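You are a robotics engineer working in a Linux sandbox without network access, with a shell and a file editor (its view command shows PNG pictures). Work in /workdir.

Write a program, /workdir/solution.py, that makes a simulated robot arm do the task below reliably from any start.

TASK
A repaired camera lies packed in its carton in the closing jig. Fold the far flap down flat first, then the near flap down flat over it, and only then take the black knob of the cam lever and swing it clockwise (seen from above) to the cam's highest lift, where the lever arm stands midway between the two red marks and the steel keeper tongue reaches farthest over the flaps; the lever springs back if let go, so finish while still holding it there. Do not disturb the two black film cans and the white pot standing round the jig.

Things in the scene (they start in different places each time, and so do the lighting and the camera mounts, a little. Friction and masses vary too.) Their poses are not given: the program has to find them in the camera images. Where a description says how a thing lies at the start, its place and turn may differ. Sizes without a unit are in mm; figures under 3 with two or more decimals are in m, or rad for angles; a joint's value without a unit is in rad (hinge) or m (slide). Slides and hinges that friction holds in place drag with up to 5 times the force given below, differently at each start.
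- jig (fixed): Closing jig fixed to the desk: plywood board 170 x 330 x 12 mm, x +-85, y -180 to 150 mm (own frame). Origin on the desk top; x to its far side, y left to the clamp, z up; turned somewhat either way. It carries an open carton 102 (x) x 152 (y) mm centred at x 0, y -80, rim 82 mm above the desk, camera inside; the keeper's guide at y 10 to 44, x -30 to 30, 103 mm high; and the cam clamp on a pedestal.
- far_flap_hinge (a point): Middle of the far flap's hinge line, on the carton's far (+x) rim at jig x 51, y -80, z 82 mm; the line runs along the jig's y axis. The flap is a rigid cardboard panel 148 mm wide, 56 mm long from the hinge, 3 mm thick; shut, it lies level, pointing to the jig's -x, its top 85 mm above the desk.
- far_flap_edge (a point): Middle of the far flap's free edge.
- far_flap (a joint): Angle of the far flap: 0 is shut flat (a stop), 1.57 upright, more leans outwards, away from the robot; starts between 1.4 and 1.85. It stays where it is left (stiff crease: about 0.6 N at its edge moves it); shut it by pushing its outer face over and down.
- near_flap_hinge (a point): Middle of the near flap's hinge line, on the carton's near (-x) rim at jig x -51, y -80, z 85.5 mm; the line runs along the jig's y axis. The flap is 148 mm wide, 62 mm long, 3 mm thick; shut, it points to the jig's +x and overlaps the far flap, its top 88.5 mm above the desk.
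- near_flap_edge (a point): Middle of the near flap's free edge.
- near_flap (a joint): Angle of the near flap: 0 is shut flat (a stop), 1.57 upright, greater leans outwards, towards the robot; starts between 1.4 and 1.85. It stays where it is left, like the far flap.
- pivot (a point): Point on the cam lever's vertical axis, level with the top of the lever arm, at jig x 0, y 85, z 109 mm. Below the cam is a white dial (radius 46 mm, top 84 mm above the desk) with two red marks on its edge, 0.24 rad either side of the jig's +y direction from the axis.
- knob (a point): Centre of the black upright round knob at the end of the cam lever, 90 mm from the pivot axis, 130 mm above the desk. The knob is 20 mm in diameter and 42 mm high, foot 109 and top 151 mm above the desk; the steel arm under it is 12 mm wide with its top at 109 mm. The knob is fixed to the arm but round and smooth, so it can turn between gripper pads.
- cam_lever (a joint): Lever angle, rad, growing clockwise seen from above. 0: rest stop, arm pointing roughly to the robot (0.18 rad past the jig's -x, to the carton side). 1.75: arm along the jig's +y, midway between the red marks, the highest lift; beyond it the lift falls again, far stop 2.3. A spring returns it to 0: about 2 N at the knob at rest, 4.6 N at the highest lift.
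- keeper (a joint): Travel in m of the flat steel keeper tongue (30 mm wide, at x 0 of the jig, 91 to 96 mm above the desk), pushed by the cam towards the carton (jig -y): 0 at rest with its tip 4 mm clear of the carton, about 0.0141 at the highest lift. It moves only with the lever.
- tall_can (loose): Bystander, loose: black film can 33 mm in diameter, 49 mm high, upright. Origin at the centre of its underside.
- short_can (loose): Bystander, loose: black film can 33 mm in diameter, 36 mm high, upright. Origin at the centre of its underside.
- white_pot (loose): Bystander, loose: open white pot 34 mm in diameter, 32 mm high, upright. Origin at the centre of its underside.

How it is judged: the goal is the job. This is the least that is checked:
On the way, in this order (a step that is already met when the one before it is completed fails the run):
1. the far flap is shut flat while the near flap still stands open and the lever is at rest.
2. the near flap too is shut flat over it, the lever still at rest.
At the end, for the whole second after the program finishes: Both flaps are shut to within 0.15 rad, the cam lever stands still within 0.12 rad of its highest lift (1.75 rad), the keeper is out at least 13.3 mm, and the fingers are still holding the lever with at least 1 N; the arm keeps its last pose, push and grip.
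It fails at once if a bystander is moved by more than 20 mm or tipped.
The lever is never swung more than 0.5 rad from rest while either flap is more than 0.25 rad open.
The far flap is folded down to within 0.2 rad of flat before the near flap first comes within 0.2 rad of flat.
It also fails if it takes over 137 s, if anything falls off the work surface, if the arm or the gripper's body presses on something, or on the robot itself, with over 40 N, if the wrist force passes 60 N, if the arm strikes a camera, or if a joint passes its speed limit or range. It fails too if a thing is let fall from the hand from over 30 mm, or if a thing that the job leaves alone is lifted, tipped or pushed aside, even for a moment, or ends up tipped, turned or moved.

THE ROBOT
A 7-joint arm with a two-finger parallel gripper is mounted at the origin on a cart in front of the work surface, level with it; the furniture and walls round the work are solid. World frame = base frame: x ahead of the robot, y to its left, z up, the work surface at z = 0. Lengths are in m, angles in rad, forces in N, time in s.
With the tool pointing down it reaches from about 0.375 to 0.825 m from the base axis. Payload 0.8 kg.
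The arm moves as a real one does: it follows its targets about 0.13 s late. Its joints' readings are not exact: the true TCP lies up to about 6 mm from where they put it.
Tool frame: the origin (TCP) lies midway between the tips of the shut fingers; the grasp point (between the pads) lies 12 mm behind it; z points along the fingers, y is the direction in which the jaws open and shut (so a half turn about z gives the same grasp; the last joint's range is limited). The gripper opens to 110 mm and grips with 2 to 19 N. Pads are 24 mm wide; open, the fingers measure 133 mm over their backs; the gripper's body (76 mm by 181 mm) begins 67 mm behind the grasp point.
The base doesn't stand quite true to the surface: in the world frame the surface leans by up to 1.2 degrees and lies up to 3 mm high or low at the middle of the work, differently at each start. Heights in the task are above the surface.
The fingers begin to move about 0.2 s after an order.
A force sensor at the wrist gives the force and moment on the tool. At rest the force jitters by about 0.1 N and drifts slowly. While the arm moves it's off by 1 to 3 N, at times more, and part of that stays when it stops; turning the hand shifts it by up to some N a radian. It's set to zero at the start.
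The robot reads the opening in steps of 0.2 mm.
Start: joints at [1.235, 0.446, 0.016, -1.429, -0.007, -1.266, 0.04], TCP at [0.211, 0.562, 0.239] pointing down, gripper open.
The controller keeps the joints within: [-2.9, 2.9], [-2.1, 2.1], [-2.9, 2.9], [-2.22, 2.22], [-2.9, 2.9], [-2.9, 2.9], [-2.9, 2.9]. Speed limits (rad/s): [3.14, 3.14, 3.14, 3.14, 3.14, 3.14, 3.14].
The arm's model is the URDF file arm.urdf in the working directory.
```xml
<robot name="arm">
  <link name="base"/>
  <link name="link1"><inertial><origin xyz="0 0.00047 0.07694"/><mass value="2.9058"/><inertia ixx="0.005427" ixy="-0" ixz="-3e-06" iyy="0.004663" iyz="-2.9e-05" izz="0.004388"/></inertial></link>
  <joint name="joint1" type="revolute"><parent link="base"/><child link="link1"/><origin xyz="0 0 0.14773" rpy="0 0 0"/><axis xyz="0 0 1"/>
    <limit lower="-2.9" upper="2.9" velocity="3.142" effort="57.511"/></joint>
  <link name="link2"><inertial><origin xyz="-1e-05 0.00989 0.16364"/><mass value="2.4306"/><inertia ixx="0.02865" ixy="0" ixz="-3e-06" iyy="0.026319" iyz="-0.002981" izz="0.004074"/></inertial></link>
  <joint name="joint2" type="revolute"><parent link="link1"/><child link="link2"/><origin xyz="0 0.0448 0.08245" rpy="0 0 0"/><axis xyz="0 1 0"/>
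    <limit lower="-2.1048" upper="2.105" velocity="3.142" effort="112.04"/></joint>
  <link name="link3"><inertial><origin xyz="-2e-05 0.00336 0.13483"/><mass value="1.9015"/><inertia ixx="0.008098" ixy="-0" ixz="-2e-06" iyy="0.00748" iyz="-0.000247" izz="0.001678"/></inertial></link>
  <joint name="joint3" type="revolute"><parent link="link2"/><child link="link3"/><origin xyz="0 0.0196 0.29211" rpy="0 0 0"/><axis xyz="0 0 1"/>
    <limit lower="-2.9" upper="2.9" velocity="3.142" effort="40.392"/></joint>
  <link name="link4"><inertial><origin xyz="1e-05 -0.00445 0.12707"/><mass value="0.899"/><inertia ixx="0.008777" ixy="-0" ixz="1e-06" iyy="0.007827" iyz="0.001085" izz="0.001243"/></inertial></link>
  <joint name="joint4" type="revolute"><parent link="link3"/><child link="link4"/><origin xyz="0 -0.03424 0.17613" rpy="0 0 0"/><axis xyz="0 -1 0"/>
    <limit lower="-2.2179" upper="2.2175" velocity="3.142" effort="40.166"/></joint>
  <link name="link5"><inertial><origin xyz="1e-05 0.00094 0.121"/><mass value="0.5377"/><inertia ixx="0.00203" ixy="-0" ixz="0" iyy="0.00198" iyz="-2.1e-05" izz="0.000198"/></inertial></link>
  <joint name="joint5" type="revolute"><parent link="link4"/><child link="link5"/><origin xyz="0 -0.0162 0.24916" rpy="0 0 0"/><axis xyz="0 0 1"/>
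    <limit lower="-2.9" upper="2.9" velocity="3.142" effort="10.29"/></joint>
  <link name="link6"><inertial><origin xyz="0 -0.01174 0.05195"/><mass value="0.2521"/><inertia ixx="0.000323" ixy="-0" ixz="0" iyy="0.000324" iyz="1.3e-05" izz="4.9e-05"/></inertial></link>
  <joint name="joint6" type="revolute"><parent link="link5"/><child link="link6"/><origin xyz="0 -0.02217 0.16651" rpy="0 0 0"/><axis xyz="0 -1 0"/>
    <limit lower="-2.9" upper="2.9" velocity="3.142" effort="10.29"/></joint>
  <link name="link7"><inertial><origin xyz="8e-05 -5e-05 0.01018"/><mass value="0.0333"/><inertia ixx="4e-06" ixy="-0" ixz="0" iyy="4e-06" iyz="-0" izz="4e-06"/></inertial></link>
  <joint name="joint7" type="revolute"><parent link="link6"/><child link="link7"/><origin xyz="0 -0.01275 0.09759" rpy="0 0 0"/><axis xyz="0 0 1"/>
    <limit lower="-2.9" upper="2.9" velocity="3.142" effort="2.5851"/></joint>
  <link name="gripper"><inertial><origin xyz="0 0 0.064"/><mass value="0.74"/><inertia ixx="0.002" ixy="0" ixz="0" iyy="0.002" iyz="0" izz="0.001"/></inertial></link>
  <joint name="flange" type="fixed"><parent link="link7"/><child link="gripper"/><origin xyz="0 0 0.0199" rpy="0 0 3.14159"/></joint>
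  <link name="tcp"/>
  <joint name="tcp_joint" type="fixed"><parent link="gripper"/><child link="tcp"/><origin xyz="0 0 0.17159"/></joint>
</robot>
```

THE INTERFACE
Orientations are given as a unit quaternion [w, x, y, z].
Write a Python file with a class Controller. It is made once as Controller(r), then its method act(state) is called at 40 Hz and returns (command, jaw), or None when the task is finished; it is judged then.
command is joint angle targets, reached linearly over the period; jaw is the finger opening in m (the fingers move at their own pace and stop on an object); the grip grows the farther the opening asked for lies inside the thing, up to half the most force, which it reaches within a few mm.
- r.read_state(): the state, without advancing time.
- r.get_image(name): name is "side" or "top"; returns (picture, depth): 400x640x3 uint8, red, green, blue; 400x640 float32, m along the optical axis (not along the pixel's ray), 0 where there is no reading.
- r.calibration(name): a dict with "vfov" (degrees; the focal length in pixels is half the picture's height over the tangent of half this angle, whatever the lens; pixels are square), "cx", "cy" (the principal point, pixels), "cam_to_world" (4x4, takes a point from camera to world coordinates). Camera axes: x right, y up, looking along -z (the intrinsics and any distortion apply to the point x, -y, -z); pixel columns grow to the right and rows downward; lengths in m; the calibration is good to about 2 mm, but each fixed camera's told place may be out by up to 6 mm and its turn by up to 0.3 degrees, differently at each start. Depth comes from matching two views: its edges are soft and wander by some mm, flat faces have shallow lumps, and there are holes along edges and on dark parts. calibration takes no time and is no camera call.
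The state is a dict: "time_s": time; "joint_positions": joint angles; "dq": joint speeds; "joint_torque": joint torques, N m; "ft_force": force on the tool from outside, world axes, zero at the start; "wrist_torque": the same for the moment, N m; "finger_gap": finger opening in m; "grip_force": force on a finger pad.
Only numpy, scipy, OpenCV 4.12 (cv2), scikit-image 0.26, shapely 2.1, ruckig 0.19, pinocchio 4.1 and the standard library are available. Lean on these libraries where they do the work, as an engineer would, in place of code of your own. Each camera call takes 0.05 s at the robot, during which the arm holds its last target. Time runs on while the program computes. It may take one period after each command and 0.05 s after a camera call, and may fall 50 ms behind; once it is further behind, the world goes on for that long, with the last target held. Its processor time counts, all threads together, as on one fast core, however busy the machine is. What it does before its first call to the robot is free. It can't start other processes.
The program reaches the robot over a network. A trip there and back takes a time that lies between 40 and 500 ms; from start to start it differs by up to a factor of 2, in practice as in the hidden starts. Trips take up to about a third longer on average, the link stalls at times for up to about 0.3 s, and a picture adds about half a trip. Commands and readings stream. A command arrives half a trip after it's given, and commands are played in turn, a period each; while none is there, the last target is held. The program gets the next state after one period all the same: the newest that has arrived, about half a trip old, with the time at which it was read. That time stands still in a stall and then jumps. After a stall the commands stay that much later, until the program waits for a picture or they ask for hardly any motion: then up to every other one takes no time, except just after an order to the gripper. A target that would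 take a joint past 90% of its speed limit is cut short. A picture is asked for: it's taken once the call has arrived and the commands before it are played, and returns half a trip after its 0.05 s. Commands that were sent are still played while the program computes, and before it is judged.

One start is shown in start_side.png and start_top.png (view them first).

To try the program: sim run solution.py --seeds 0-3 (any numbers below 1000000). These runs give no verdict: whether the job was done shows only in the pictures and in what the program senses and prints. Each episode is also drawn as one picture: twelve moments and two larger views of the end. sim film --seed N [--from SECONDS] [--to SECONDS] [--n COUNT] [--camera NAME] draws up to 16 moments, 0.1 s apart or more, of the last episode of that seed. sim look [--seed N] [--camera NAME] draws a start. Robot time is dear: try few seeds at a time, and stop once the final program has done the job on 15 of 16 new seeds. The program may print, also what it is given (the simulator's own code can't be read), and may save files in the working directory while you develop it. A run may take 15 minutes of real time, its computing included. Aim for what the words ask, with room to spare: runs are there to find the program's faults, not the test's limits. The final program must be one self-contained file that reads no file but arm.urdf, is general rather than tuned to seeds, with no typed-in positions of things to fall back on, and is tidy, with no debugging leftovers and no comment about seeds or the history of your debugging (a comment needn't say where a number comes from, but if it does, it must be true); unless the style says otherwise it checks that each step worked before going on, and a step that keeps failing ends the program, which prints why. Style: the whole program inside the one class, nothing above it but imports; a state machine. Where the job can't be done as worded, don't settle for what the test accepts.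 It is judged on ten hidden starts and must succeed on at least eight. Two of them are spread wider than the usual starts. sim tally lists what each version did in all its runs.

View /workdir/start_side.png

View /workdir/start_top.png

```bash
cd /workdir; ls -la; cat arm.urdf | head -50; sim --help; nproc; which python python3; python3 -c "import pinocchio, ruckig, cv2, matplotlib"
```

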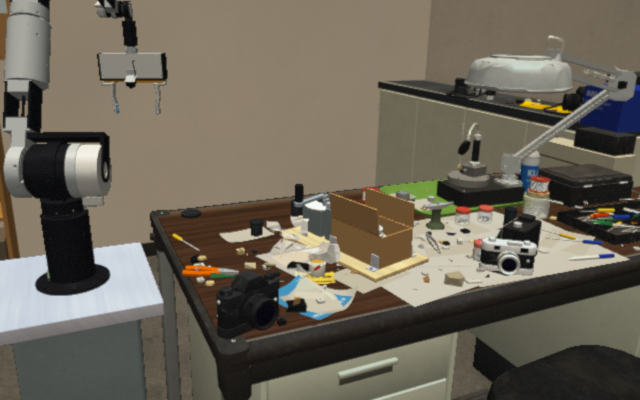

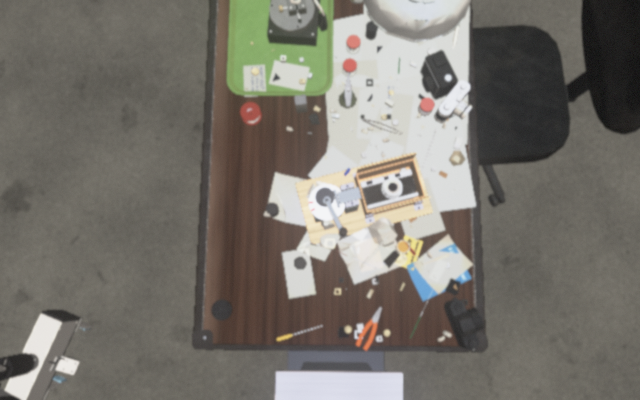

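```text
total 680
drwxr-xr-x  3 agent agent   4096 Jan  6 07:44 .
drwxr-xr-x 23 root  root    4096 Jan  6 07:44 ..
-rw-r--r--  1 agent agent   3439 Jan  1  1970 arm.urdf
drwxr-xr-x  2 agent agent   4096 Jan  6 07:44 pics
-rw-r--r--  1 agent agent 340615 Jan  1  1970 start_side.png
-rw-r--r--  1 agent agent 333826 Jan  1  1970 start_top.png
<robot name="arm">
  <link name="base"/>
  <link name="link1"><inertial><origin xyz="0 0.00047 0.07694"/><mass value="2.9058"/><inertia ixx="0.005427" ixy="-0" ixz="-3e-06" iyy="0.004663" iyz="-2.9e-05" izz="0.004388"/></inertial></link>
  <joint name="joint1" type="revolute"><parent link="base"/><child link="link1"/><origin xyz="0 0 0.14773" rpy="0 0 0"/><axis xyz="0 0 1"/>
    <limit lower="-2.9" upper="2.9" velocity="3.142" effort="57.511"/></joint>
  <link name="link2"><inertial><origin xyz="-1e-05 0.00989 0.16364"/><mass value="2.4306"/><inertia ixx="0.02865" ixy="0" ixz="-3e-06" iyy="0.026319" iyz="-0.002981" izz="0.004074"/></inertial></link>
  <joint name="joint2" type="revolute"><parent link="link1"/><child link="link2"/><origin xyz="0 0.0448 0.08245" rpy="0 0 0"/><axis xyz="0 1 0"/>
    <limit lower="-2.1048" upper="2.105" velocity="3.142" effort="112.04"/></joint>
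  <link name="link3"><inertial><origin xyz="-2e-05 0.00336 0.13483"/><mass value="1.9015"/><inertia ixx="0.008098" ixy="-0" ixz="-2e-06" iyy="0.00748" iyz="-0.000247" izz="0.001678"/></inertial></link>
  <joint name="joint3" type="revolute"><parent link="link2"/><child link="link3"/><origin xyz="0 0.0196 0.29211" rpy="0 0 0"/><axis xyz="0 0 1"/>
    <limit lower="-2.9" upper="2.9" velocity="3.142" effort="40.392"/></joint>
  <link name="link4"><inertial><origin xyz="1e-05 -0.00445 0.12707"/><mass value="0.899"/><inertia ixx="0.008777" ixy="-0" ixz="1e-06" iyy="0.007827" iyz="0.001085" izz="0.001243"/></inertial></link>
  <joint name="joint4" type="revolute"><parent link="link3"/><child link="link4"/><origin xyz="0 -0.03424 0.17613" rpy="0 0 0"/><axis xyz="0 -1 0"/>
    <limit lower="-2.2179" upper="2.2175" velocity="3.142" effort="40.166"/></joint>
  <link name="link5"><inertial><origin xyz="1e-05 0.00094 0.121"/><mass value="0.5377"/><inertia ixx="0.00203" ixy="-0" ixz="0" iyy="0.00198" iyz="-2.1e-05" izz="0.000198"/></inertial></link>
  <joint name="joint5" type="revolute"><parent link="link4"/><child link="link5"/><origin xyz="0 -0.0162 0.24916" rpy="0 0 0"/><axis xyz="0 0 1"/>
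    <limit lower="-2.9" upper="2.9" velocity="3.142" effort="10.29"/></joint>
  <link name="link6"><inertial><origin xyz="0 -0.01174 0.05195"/><mass value="0.2521"/><inertia ixx="0.000323" ixy="-0" ixz="0" iyy="0.000324" iyz="1.3e-05" izz="4.9e-05"/></inertial></link>
  <joint name="joint6" type="revolute"><parent link="link5"/><child link="link6"/><origin xyz="0 -0.02217 0.16651" rpy="0 0 0"/><axis xyz="0 -1 0"/>
    <limit lower="-2.9" upper="2.9" velocity="3.142" effort="10.29"/></joint>
  <link name="link7"><inertial><origin xyz="8e-05 -5e-05 0.01018"/><mass value="0.0333"/><inertia ixx="4e-06" ixy="-0" ixz="0" iyy="4e-06" iyz="-0" izz="4e-06"/></inertial></link>
  <joint name="joint7" type="revolute"><parent link="link6"/><child link="link7"/><origin xyz="0 -0.01275 0.09759" rpy="0 0 0"/><axis xyz="0 0 1"/>
    <limit lower="-2.9" upper="2.9" velocity="3.142" effort="2.5851"/></joint>
  <link name="gripper"><inertial><origin xyz="0 0 0.064"/><mass value="0.74"/><inertia ixx="0.002" ixy="0" ixz="0" iyy="0.002" iyz="0" izz="0.001"/></inertial></link>
  <joint name="flange" type="fixed"><parent link="link7"/><child link="gripper"/><origin xyz="0 0 0.0199" rpy="0 0 3.14159"/></joint>
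  <link name="tcp"/>
  <joint name="tcp_joint" type="fixed"><parent link="gripper"/><child link="tcp"/><origin xyz="0 0 0.17159"/></joint>
</robot>usage: sim [-h] {run,look,film,tally} ...

positional arguments:
  {run,look,film,tally}

options:
  -h, --help            show this help message and exit
4
/bin/python
/bin/python3
Traceback (most recent call last):
  File "<string>", line 1, in <module>
    import pinocchio, ruckig, cv2, matplotlib
ModuleNotFoundError: No module named 'matplotlib'
```

```bash
cd /workdir; for c in run look film tally; do sim $c --help; done; ls pics
mkdir -p dev; cat > dev/cap.py <<'E'
import numpy as np, pickle, time, os
class Controller:
    def __init__(s,r):
        s.r=r; s.n=0
    def act(s,st):
        d={'st':st}
        for n in ('top','side'):
            d[n]=[]
            for k in range(3):
                d[n].append(s.r.get_image(n)); print(s.r.read_state()['time_s'])
            d[n+'_cal']=s.r.calibration(n)
        i=0
        while os.path.exists(f'/workdir/dev/cap{i}.pkl'): i+=1
        pickle.dump(d,open(f'/workdir/dev/cap{i}.pkl','wb'))
        print(i,st,d['top_cal'],d['side_cal'])
        return None
E
sim run dev/cap.py --seeds 0; ls dev
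```

```text
usage: sim run [-h] [--seeds SEEDS] [--film] program

positional arguments:
  program

options:
  -h, --help     show this help message and exit
  --seeds SEEDS
  --film
usage: sim look [-h] [--seed SEED] [--camera CAMERA]

options:
  -h, --help       show this help message and exit
  --seed SEED
  --camera CAMERA
usage: sim film [-h] [--seed SEED] [--from START] [--to STOP] [--n N]
                [--camera CAMERA]

options:
  -h, --help       show this help message and exit
  --seed SEED
  --from START
  --to STOP
  --n N
  --camera CAMERA
usage: sim tally [-h] [program]

positional arguments:
  program

options:
  -h, --help  show this help message and exit
seed 0: ran (5.34 s)
  peaks (forces smoothed over 0.04 s; joint_speed as a share of its limit): {'wrist_N': 0.1, 'joint_speed': 0.0}
  printed:
    0.4833
    1.125
    1.85
    2.4833
    3.2167
    3.825
    0 {'time_s': 0.0, 'joint_positions': array([ 1.23518138,  0.44683539,  0.01571686, -1.43008154, -0.00681581,
           -1.26624803,  0.04044287]), 'dq': array([-0.00123517, -0.00049184, -0.00077416, -0.00056821,  0.0001326 ,
            0.00287274, -0.00017918]), 'joint_torque': array([-5.15724575e-02, -2.12796632e+01, -6.25549671e-01,  8.92334140e+00,
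           -3.47661250e-01, -2.38670595e-02,  4.47844741e-03]), 'ft_force': array([0., 0., 0.]), 'wrist_torque': array([-0.00390498, -0.00252589, -0.00587371]), 'grip_force': 0.0, 'finger_gap': 0.10980899999999999} {'vfov': 40.43160378492021, 'cx': 323.3592060145236, 'cy': 209.03458577781586, 'cam_to_world': array([[ 2.56993090e-03,  9.80899693e-01, -1.94497268e-01,
             3.10443033e-01],
           [-9.99959285e-01,  8.38321709e-04, -8.98478818e-03,
             3.86202864e-02],
           [-8.65012468e-03,  1.94512440e-01,  9.80861910e-01,
             1.40251261e+00],
           [ 0.00000000e+00,  0.00000000e+00,  0.00000000e+00,
             1.00000000e+00]])} {'vfov': 39.886328456356125, 'cx': 320.2209654979625, 'cy': 194.25369948142568, 'cam_to_world': array([[ 0.90081115,  0.15114735, -0.40705497,  0.01558958],
           [-0.43331852,  0.25284686, -0.86504539, -1.11069225],
           [-0.02782675,  0.95562699,  0.29326221,  0.49900339],
           [ 0.        ,  0.        ,  0.        ,  1.        ]])}
1 run
cap.py
cap0.pkl
```

```bash
cd /workdir; sed -i 's/range(3)/range(2)/; s/; print(s.r.read_state.*//; s/print(i,st.*/print(i,s.r.read_state()["time_s"])/' dev/cap.py; for s in 1 2 3 4 5 6 7; do sim run dev/cap.py --seeds $s | grep -A1 printed | tail -1; done
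cat > dev/v.py <<'E'
import pickle,numpy as np,cv2
def cloud(dep,cal):
    f=200/np.tan(np.radians(cal['vfov'])/2)
    v,u=np.mgrid[:400,:640]
    P=np.stack([(u-cal['cx'])/f*dep,-(v-cal['cy'])/f*dep,-dep],-1)
    T=cal['cam_to_world']; return P@T[:3,:3].T+T[:3,3]
if __name__=='__main__':
  for name,box in (('top',(230,110,490,290)),('side',(240,140,500,320))):
    rows=[]
    for i in range(8):
        d=pickle.load(open(f'dev/cap{i}.pkl','rb'))
        im,dep=d[name][0]; W=cloud(dep,d[name+'_cal'])
        z=cv2.applyColorMap(np.clip((W[...,2]+.01)/.17*255,0,255).astype(np.uint8),cv2.COLORMAP_TURBO); z[dep==0]=0
        x0,y0,x1,y1=box
        rows.append(np.hstack([cv2.resize(a[y0:y1,x0:x1],None,fx=3,fy=3,interpolation=cv2.INTER_CUBIC if k==0 else cv2.INTER_NEAREST) for k,a in enumerate((im[...,::-1],z))]))
    cv2.imwrite(f'dev/{name}A.png',np.vstack(rows[:3]));cv2.imwrite(f'dev/{name}B.png',np.vstack(rows[3:6]))
E
python dev/v.py; ls pics
```

View /workdir/dev/topA.png

View /workdir/dev/sideA.png

```text
    1 2.9083
    2 2.2417
    3 2.8
    4 3.1833
    5 2.6083
    6 2.4417
    7 1.8917
```

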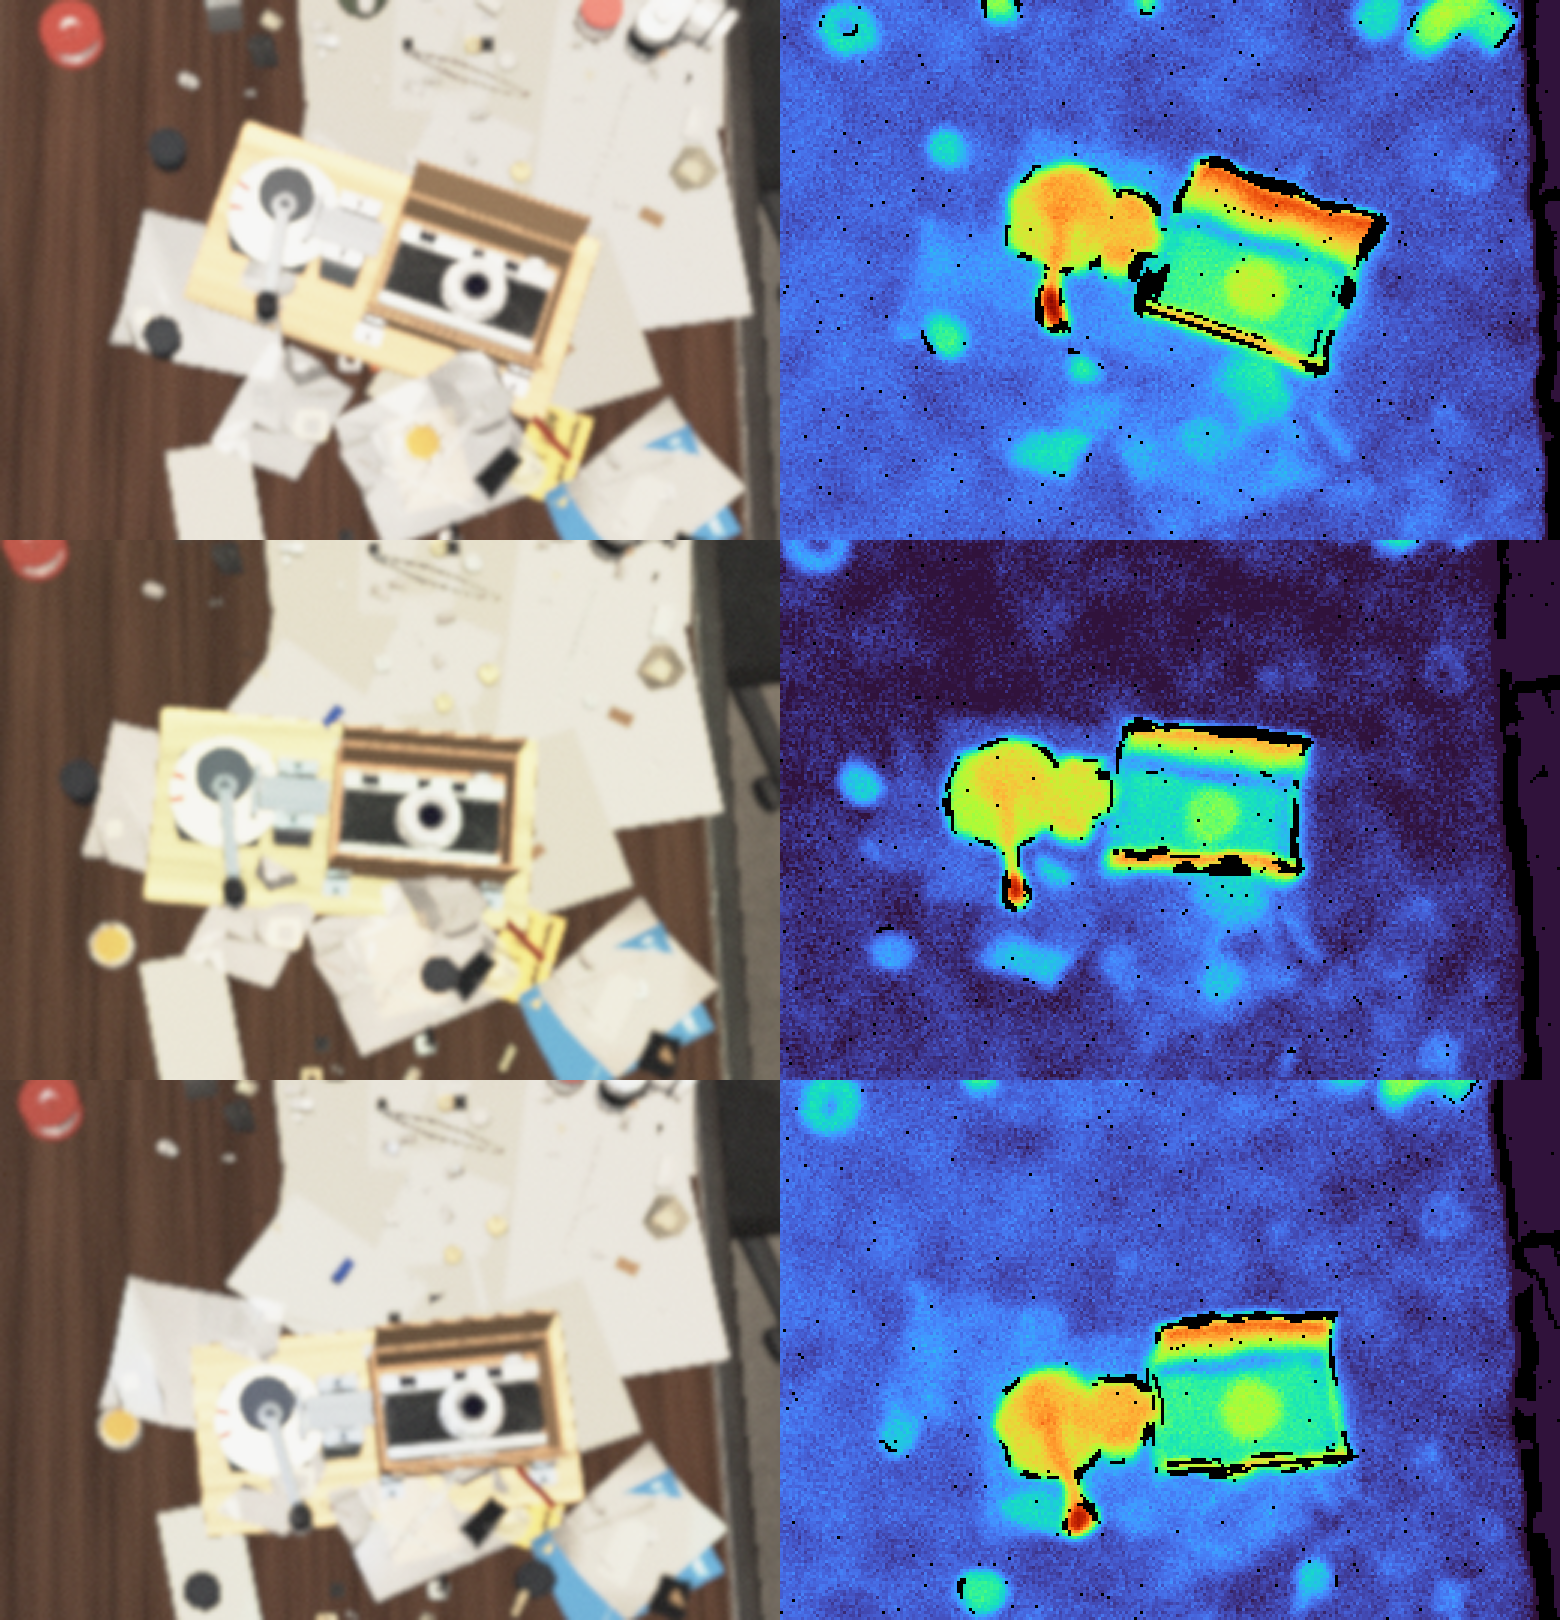

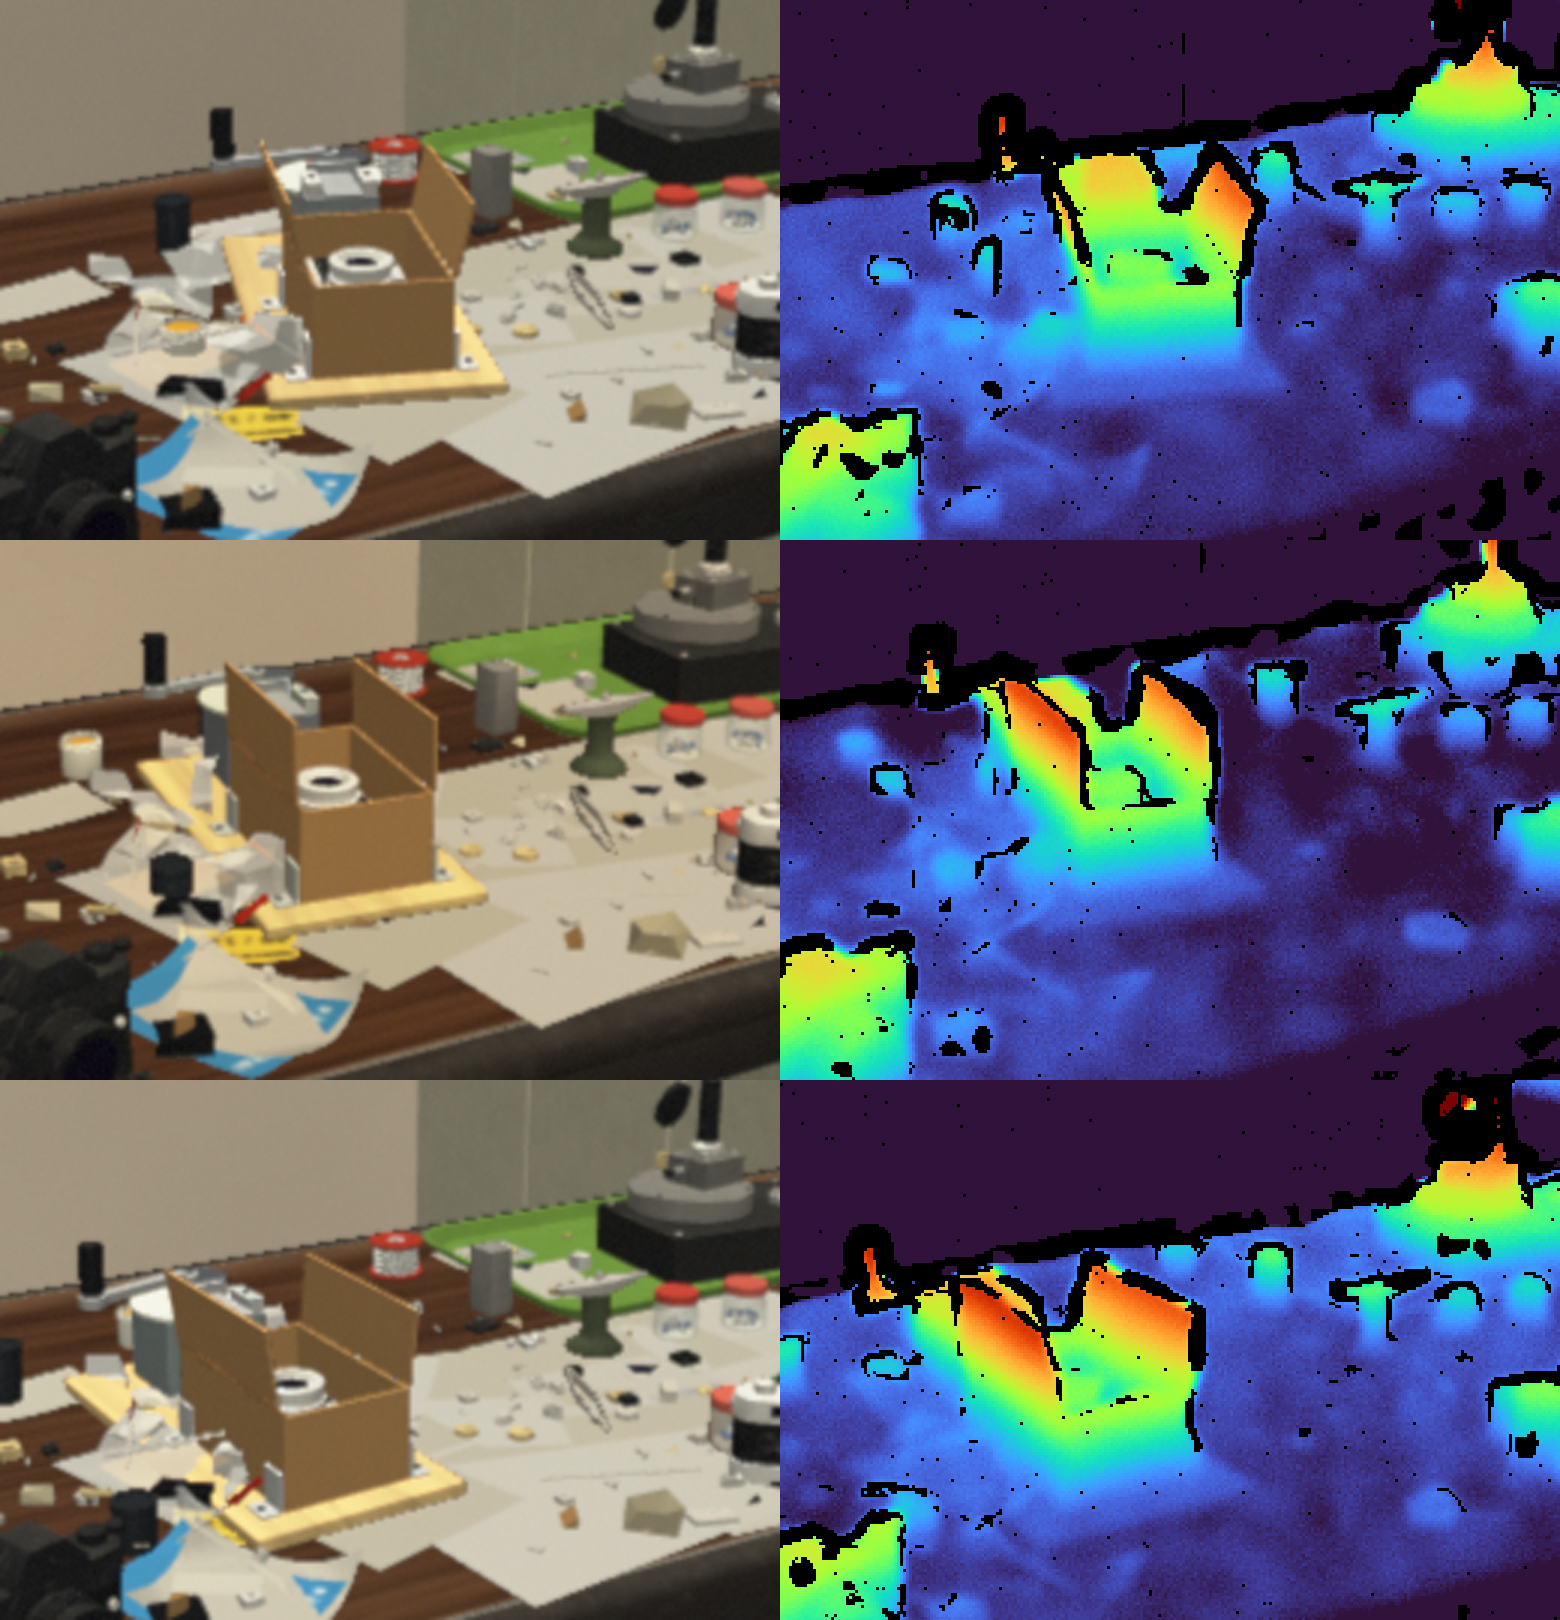

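```bash
cd /workdir; cat > dev/v2.py <<'E'
from v import *
d=pickle.load(open('dev/cap0.pkl','rb'))
a=cv2.resize(d['side'][0][0][0:130,70:200,::-1],None,fx=6,fy=6,interpolation=cv2.INTER_CUBIC)
b=cv2.resize(d['top'][0][0][270:400,0:130,::-1],None,fx=6,fy=6,interpolation=cv2.INTER_CUBIC)
cv2.imwrite('dev/g.png',np.hstack([a,b]))
out=[]
for i in range(8):
    d=pickle.load(open(f'dev/cap{i}.pkl','rb'))
    im,dep=d['top'][0]; W=cloud(dep,d['top_cal'])
    P=W[dep>0]; P=P[(P[:,0]>.25)&(P[:,0]<1)&(abs(P[:,1])<.38)]
    H=np.full((250,254),-.01); u=((1-P[:,0])/.003).astype(int); w=((.38-P[:,1])/.003).astype(int)
    np.maximum.at(H,(u,w),P[:,2])
    out.append(cv2.resize(cv2.applyColorMap(np.clip((H+.01)/.17*255,0,255).astype(np.uint8),cv2.COLORMAP_TURBO),None,fx=1.8,fy=1.8))
cv2.imwrite('dev/h.png',np.vstack([np.hstack(out[:4]),np.hstack(out[4:])]))
E
python dev/v2.py; sim look --seed 0 --camera wrist; sim look --seed 0
```

View /workdir/dev/g.png

View /workdir/dev/h.png

```text
picture: /workdir/pics/look_2.png
refused: cameras: side, top
```

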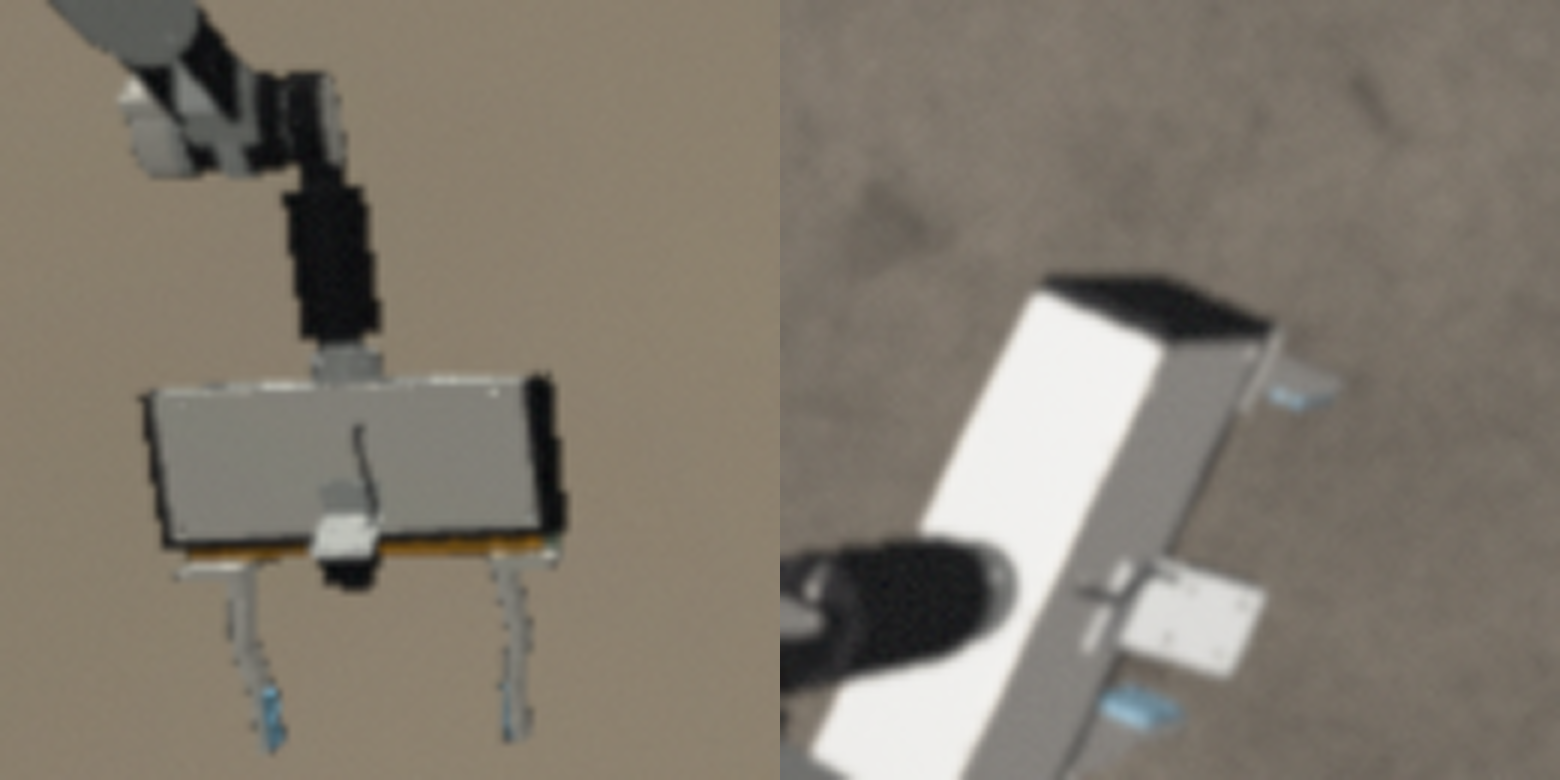

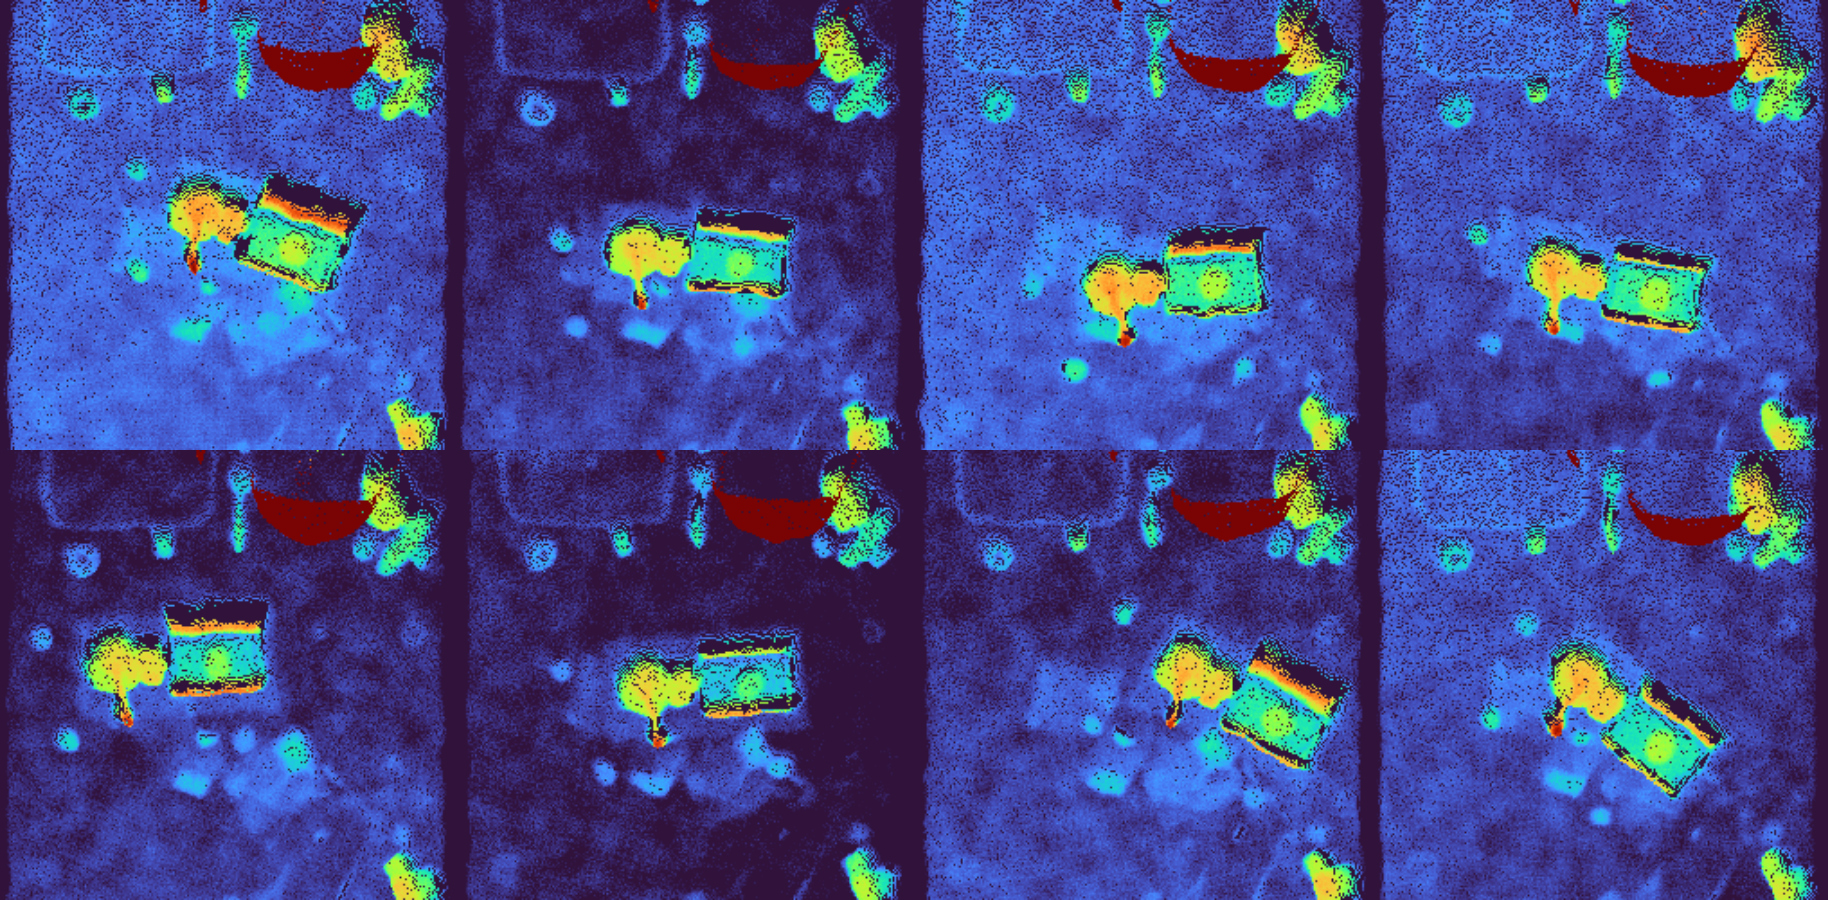

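```bash
cd /workdir; cat > dev/v3.py <<'E'
from v import *
for i in (0,4,5):
  d=pickle.load(open(f'dev/cap{i}.pkl','rb'))
  for n in ('top','side'):
    im,dep=d[n][0]; P=cloud(dep,d[n+'_cal'])[dep>0]
    L=P[(P[:,2]>.19)&(P[:,0]>.5)&(P[:,0]<1.0)&(abs(P[:,1])<.4)]
    L0=L[L[:,0]<np.percentile(L[:,0],1)+.02]
    print(i,n,len(L),np.percentile(L,[1,99],axis=0).round(3).tolist(),np.percentile(L0,[5,50,95],axis=0).round(3).tolist())
  print(abs(d['top'][0][1]-d['top'][1][1])[150:250,300:450].mean(), np.median(abs(d['top'][0][1]-d['top'][1][1])[150:250,300:450]))
E
python dev/v3.py
cat > dev/per.py <<'E'
import numpy as np, cv2, pickle, time
from scipy import optimize, ndimage
from scipy.spatial.transform import Rotation
from v import cloud
def project(P,cal):
    T=cal['cam_to_world']; c=(P-T[:3,3])@T[:3,:3]; f=200/np.tan(np.radians(cal['vfov'])/2)
    return np.stack([cal['cx']+f*c[...,0]/-c[...,2],cal['cy']-f*c[...,1]/-c[...,2]],-1)
def plane(P):
    P=P[(P[:,0]>.35)&(P[:,0]<.85)&(abs(P[:,1])<.33)&(abs(P[:,2])<.04)][::7]
    A=np.c_[P[:,:2]-[.6,0],np.ones(len(P))]
    return optimize.least_squares(lambda c:A@c-P[:,2],[0,0,np.median(P[:,2])],loss='cauchy',f_scale=.002).x
for i in range(8):
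  d=pickle.load(open(f'dev/cap{i}.pkl','rb'))
  print(i,[plane(cloud(d[n][k][1],d[n+'_cal'])[d[n][k][1]>0]).round(4) for n in ('top','side') for k in (0,1)])
E
python dev/per.py
```

```text
0 top 3770 [[0.851, -0.241, 0.217], [0.972, -0.05, 0.45]] [[0.852, -0.205, 0.384], [0.86, -0.152, 0.419], [0.87, -0.102, 0.435]]
0 side 2905 [[0.849, -0.27, 0.363], [0.994, -0.107, 0.433]] [[0.849, -0.219, 0.377], [0.856, -0.182, 0.399], [0.867, -0.128, 0.424]]
0.07130635 0.0037537217
4 top 3853 [[0.846, -0.238, 0.322], [0.932, -0.045, 0.434]] [[0.846, -0.196, 0.373], [0.856, -0.144, 0.404], [0.865, -0.099, 0.42]]
4 side 3088 [[0.85, -0.269, 0.369], [0.996, -0.101, 0.439]] [[0.85, -0.216, 0.379], [0.859, -0.177, 0.401], [0.869, -0.127, 0.426]]
0.035786685 0.003444612
5 top 3580 [[0.848, -0.252, 0.319], [0.948, -0.051, 0.432]] [[0.849, -0.209, 0.369], [0.859, -0.159, 0.402], [0.867, -0.112, 0.42]]
5 side 3081 [[0.845, -0.269, 0.372], [0.995, -0.091, 0.439]] [[0.846, -0.21, 0.38], [0.855, -0.176, 0.4], [0.864, -0.13, 0.424]]
0.06460516 0.0037715435
0 [array([-0.0026,  0.0071,  0.0093]), array([-0.0037,  0.0067,  0.0093]), array([-0.0108,  0.0117,  0.0008]), array([-0.0076,  0.0108,  0.0001])]
1 [array([-0.0204, -0.0025, -0.0038]), array([-0.0202, -0.0021, -0.0039]), array([-0.0236, -0.0094, -0.0047]), array([-0.0254, -0.0072, -0.0044])]
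2 [array([0.002 , 0.013 , 0.0077]), array([0.0025, 0.0109, 0.0079]), array([0.0006, 0.0172, 0.0028]), array([0.0026, 0.015 , 0.0029])]
3 [array([ 0.0127, -0.0012,  0.005 ]), array([ 0.0138, -0.0019,  0.0045]), array([ 0.014 , -0.0009, -0.0034]), array([ 0.0097,  0.0002, -0.0033])]
4 [array([-0.0154, -0.0046, -0.0037]), array([-0.0151, -0.0038, -0.0037]), array([-0.0149, -0.0069,  0.003 ]), array([-0.0172, -0.0069,  0.0033])]
5 [array([-0.0016,  0.013 , -0.0093]), array([-0.0032,  0.0134, -0.0093]), array([0.0001, 0.0188, 0.003 ]), array([-0.0011,  0.0169,  0.0026])]
6 [array([-0.0196, -0.0071,  0.0008]), array([-0.0186, -0.0075,  0.0006]), array([-0.0138, -0.0009,  0.0075]), array([-0.0143,  0.0001,  0.0077])]
7 [array([0.0106, 0.0112, 0.0022]), array([0.0122, 0.0094, 0.0023]), array([0.0082, 0.0157, 0.0037]), array([0.0085, 0.0162, 0.0032])]
```

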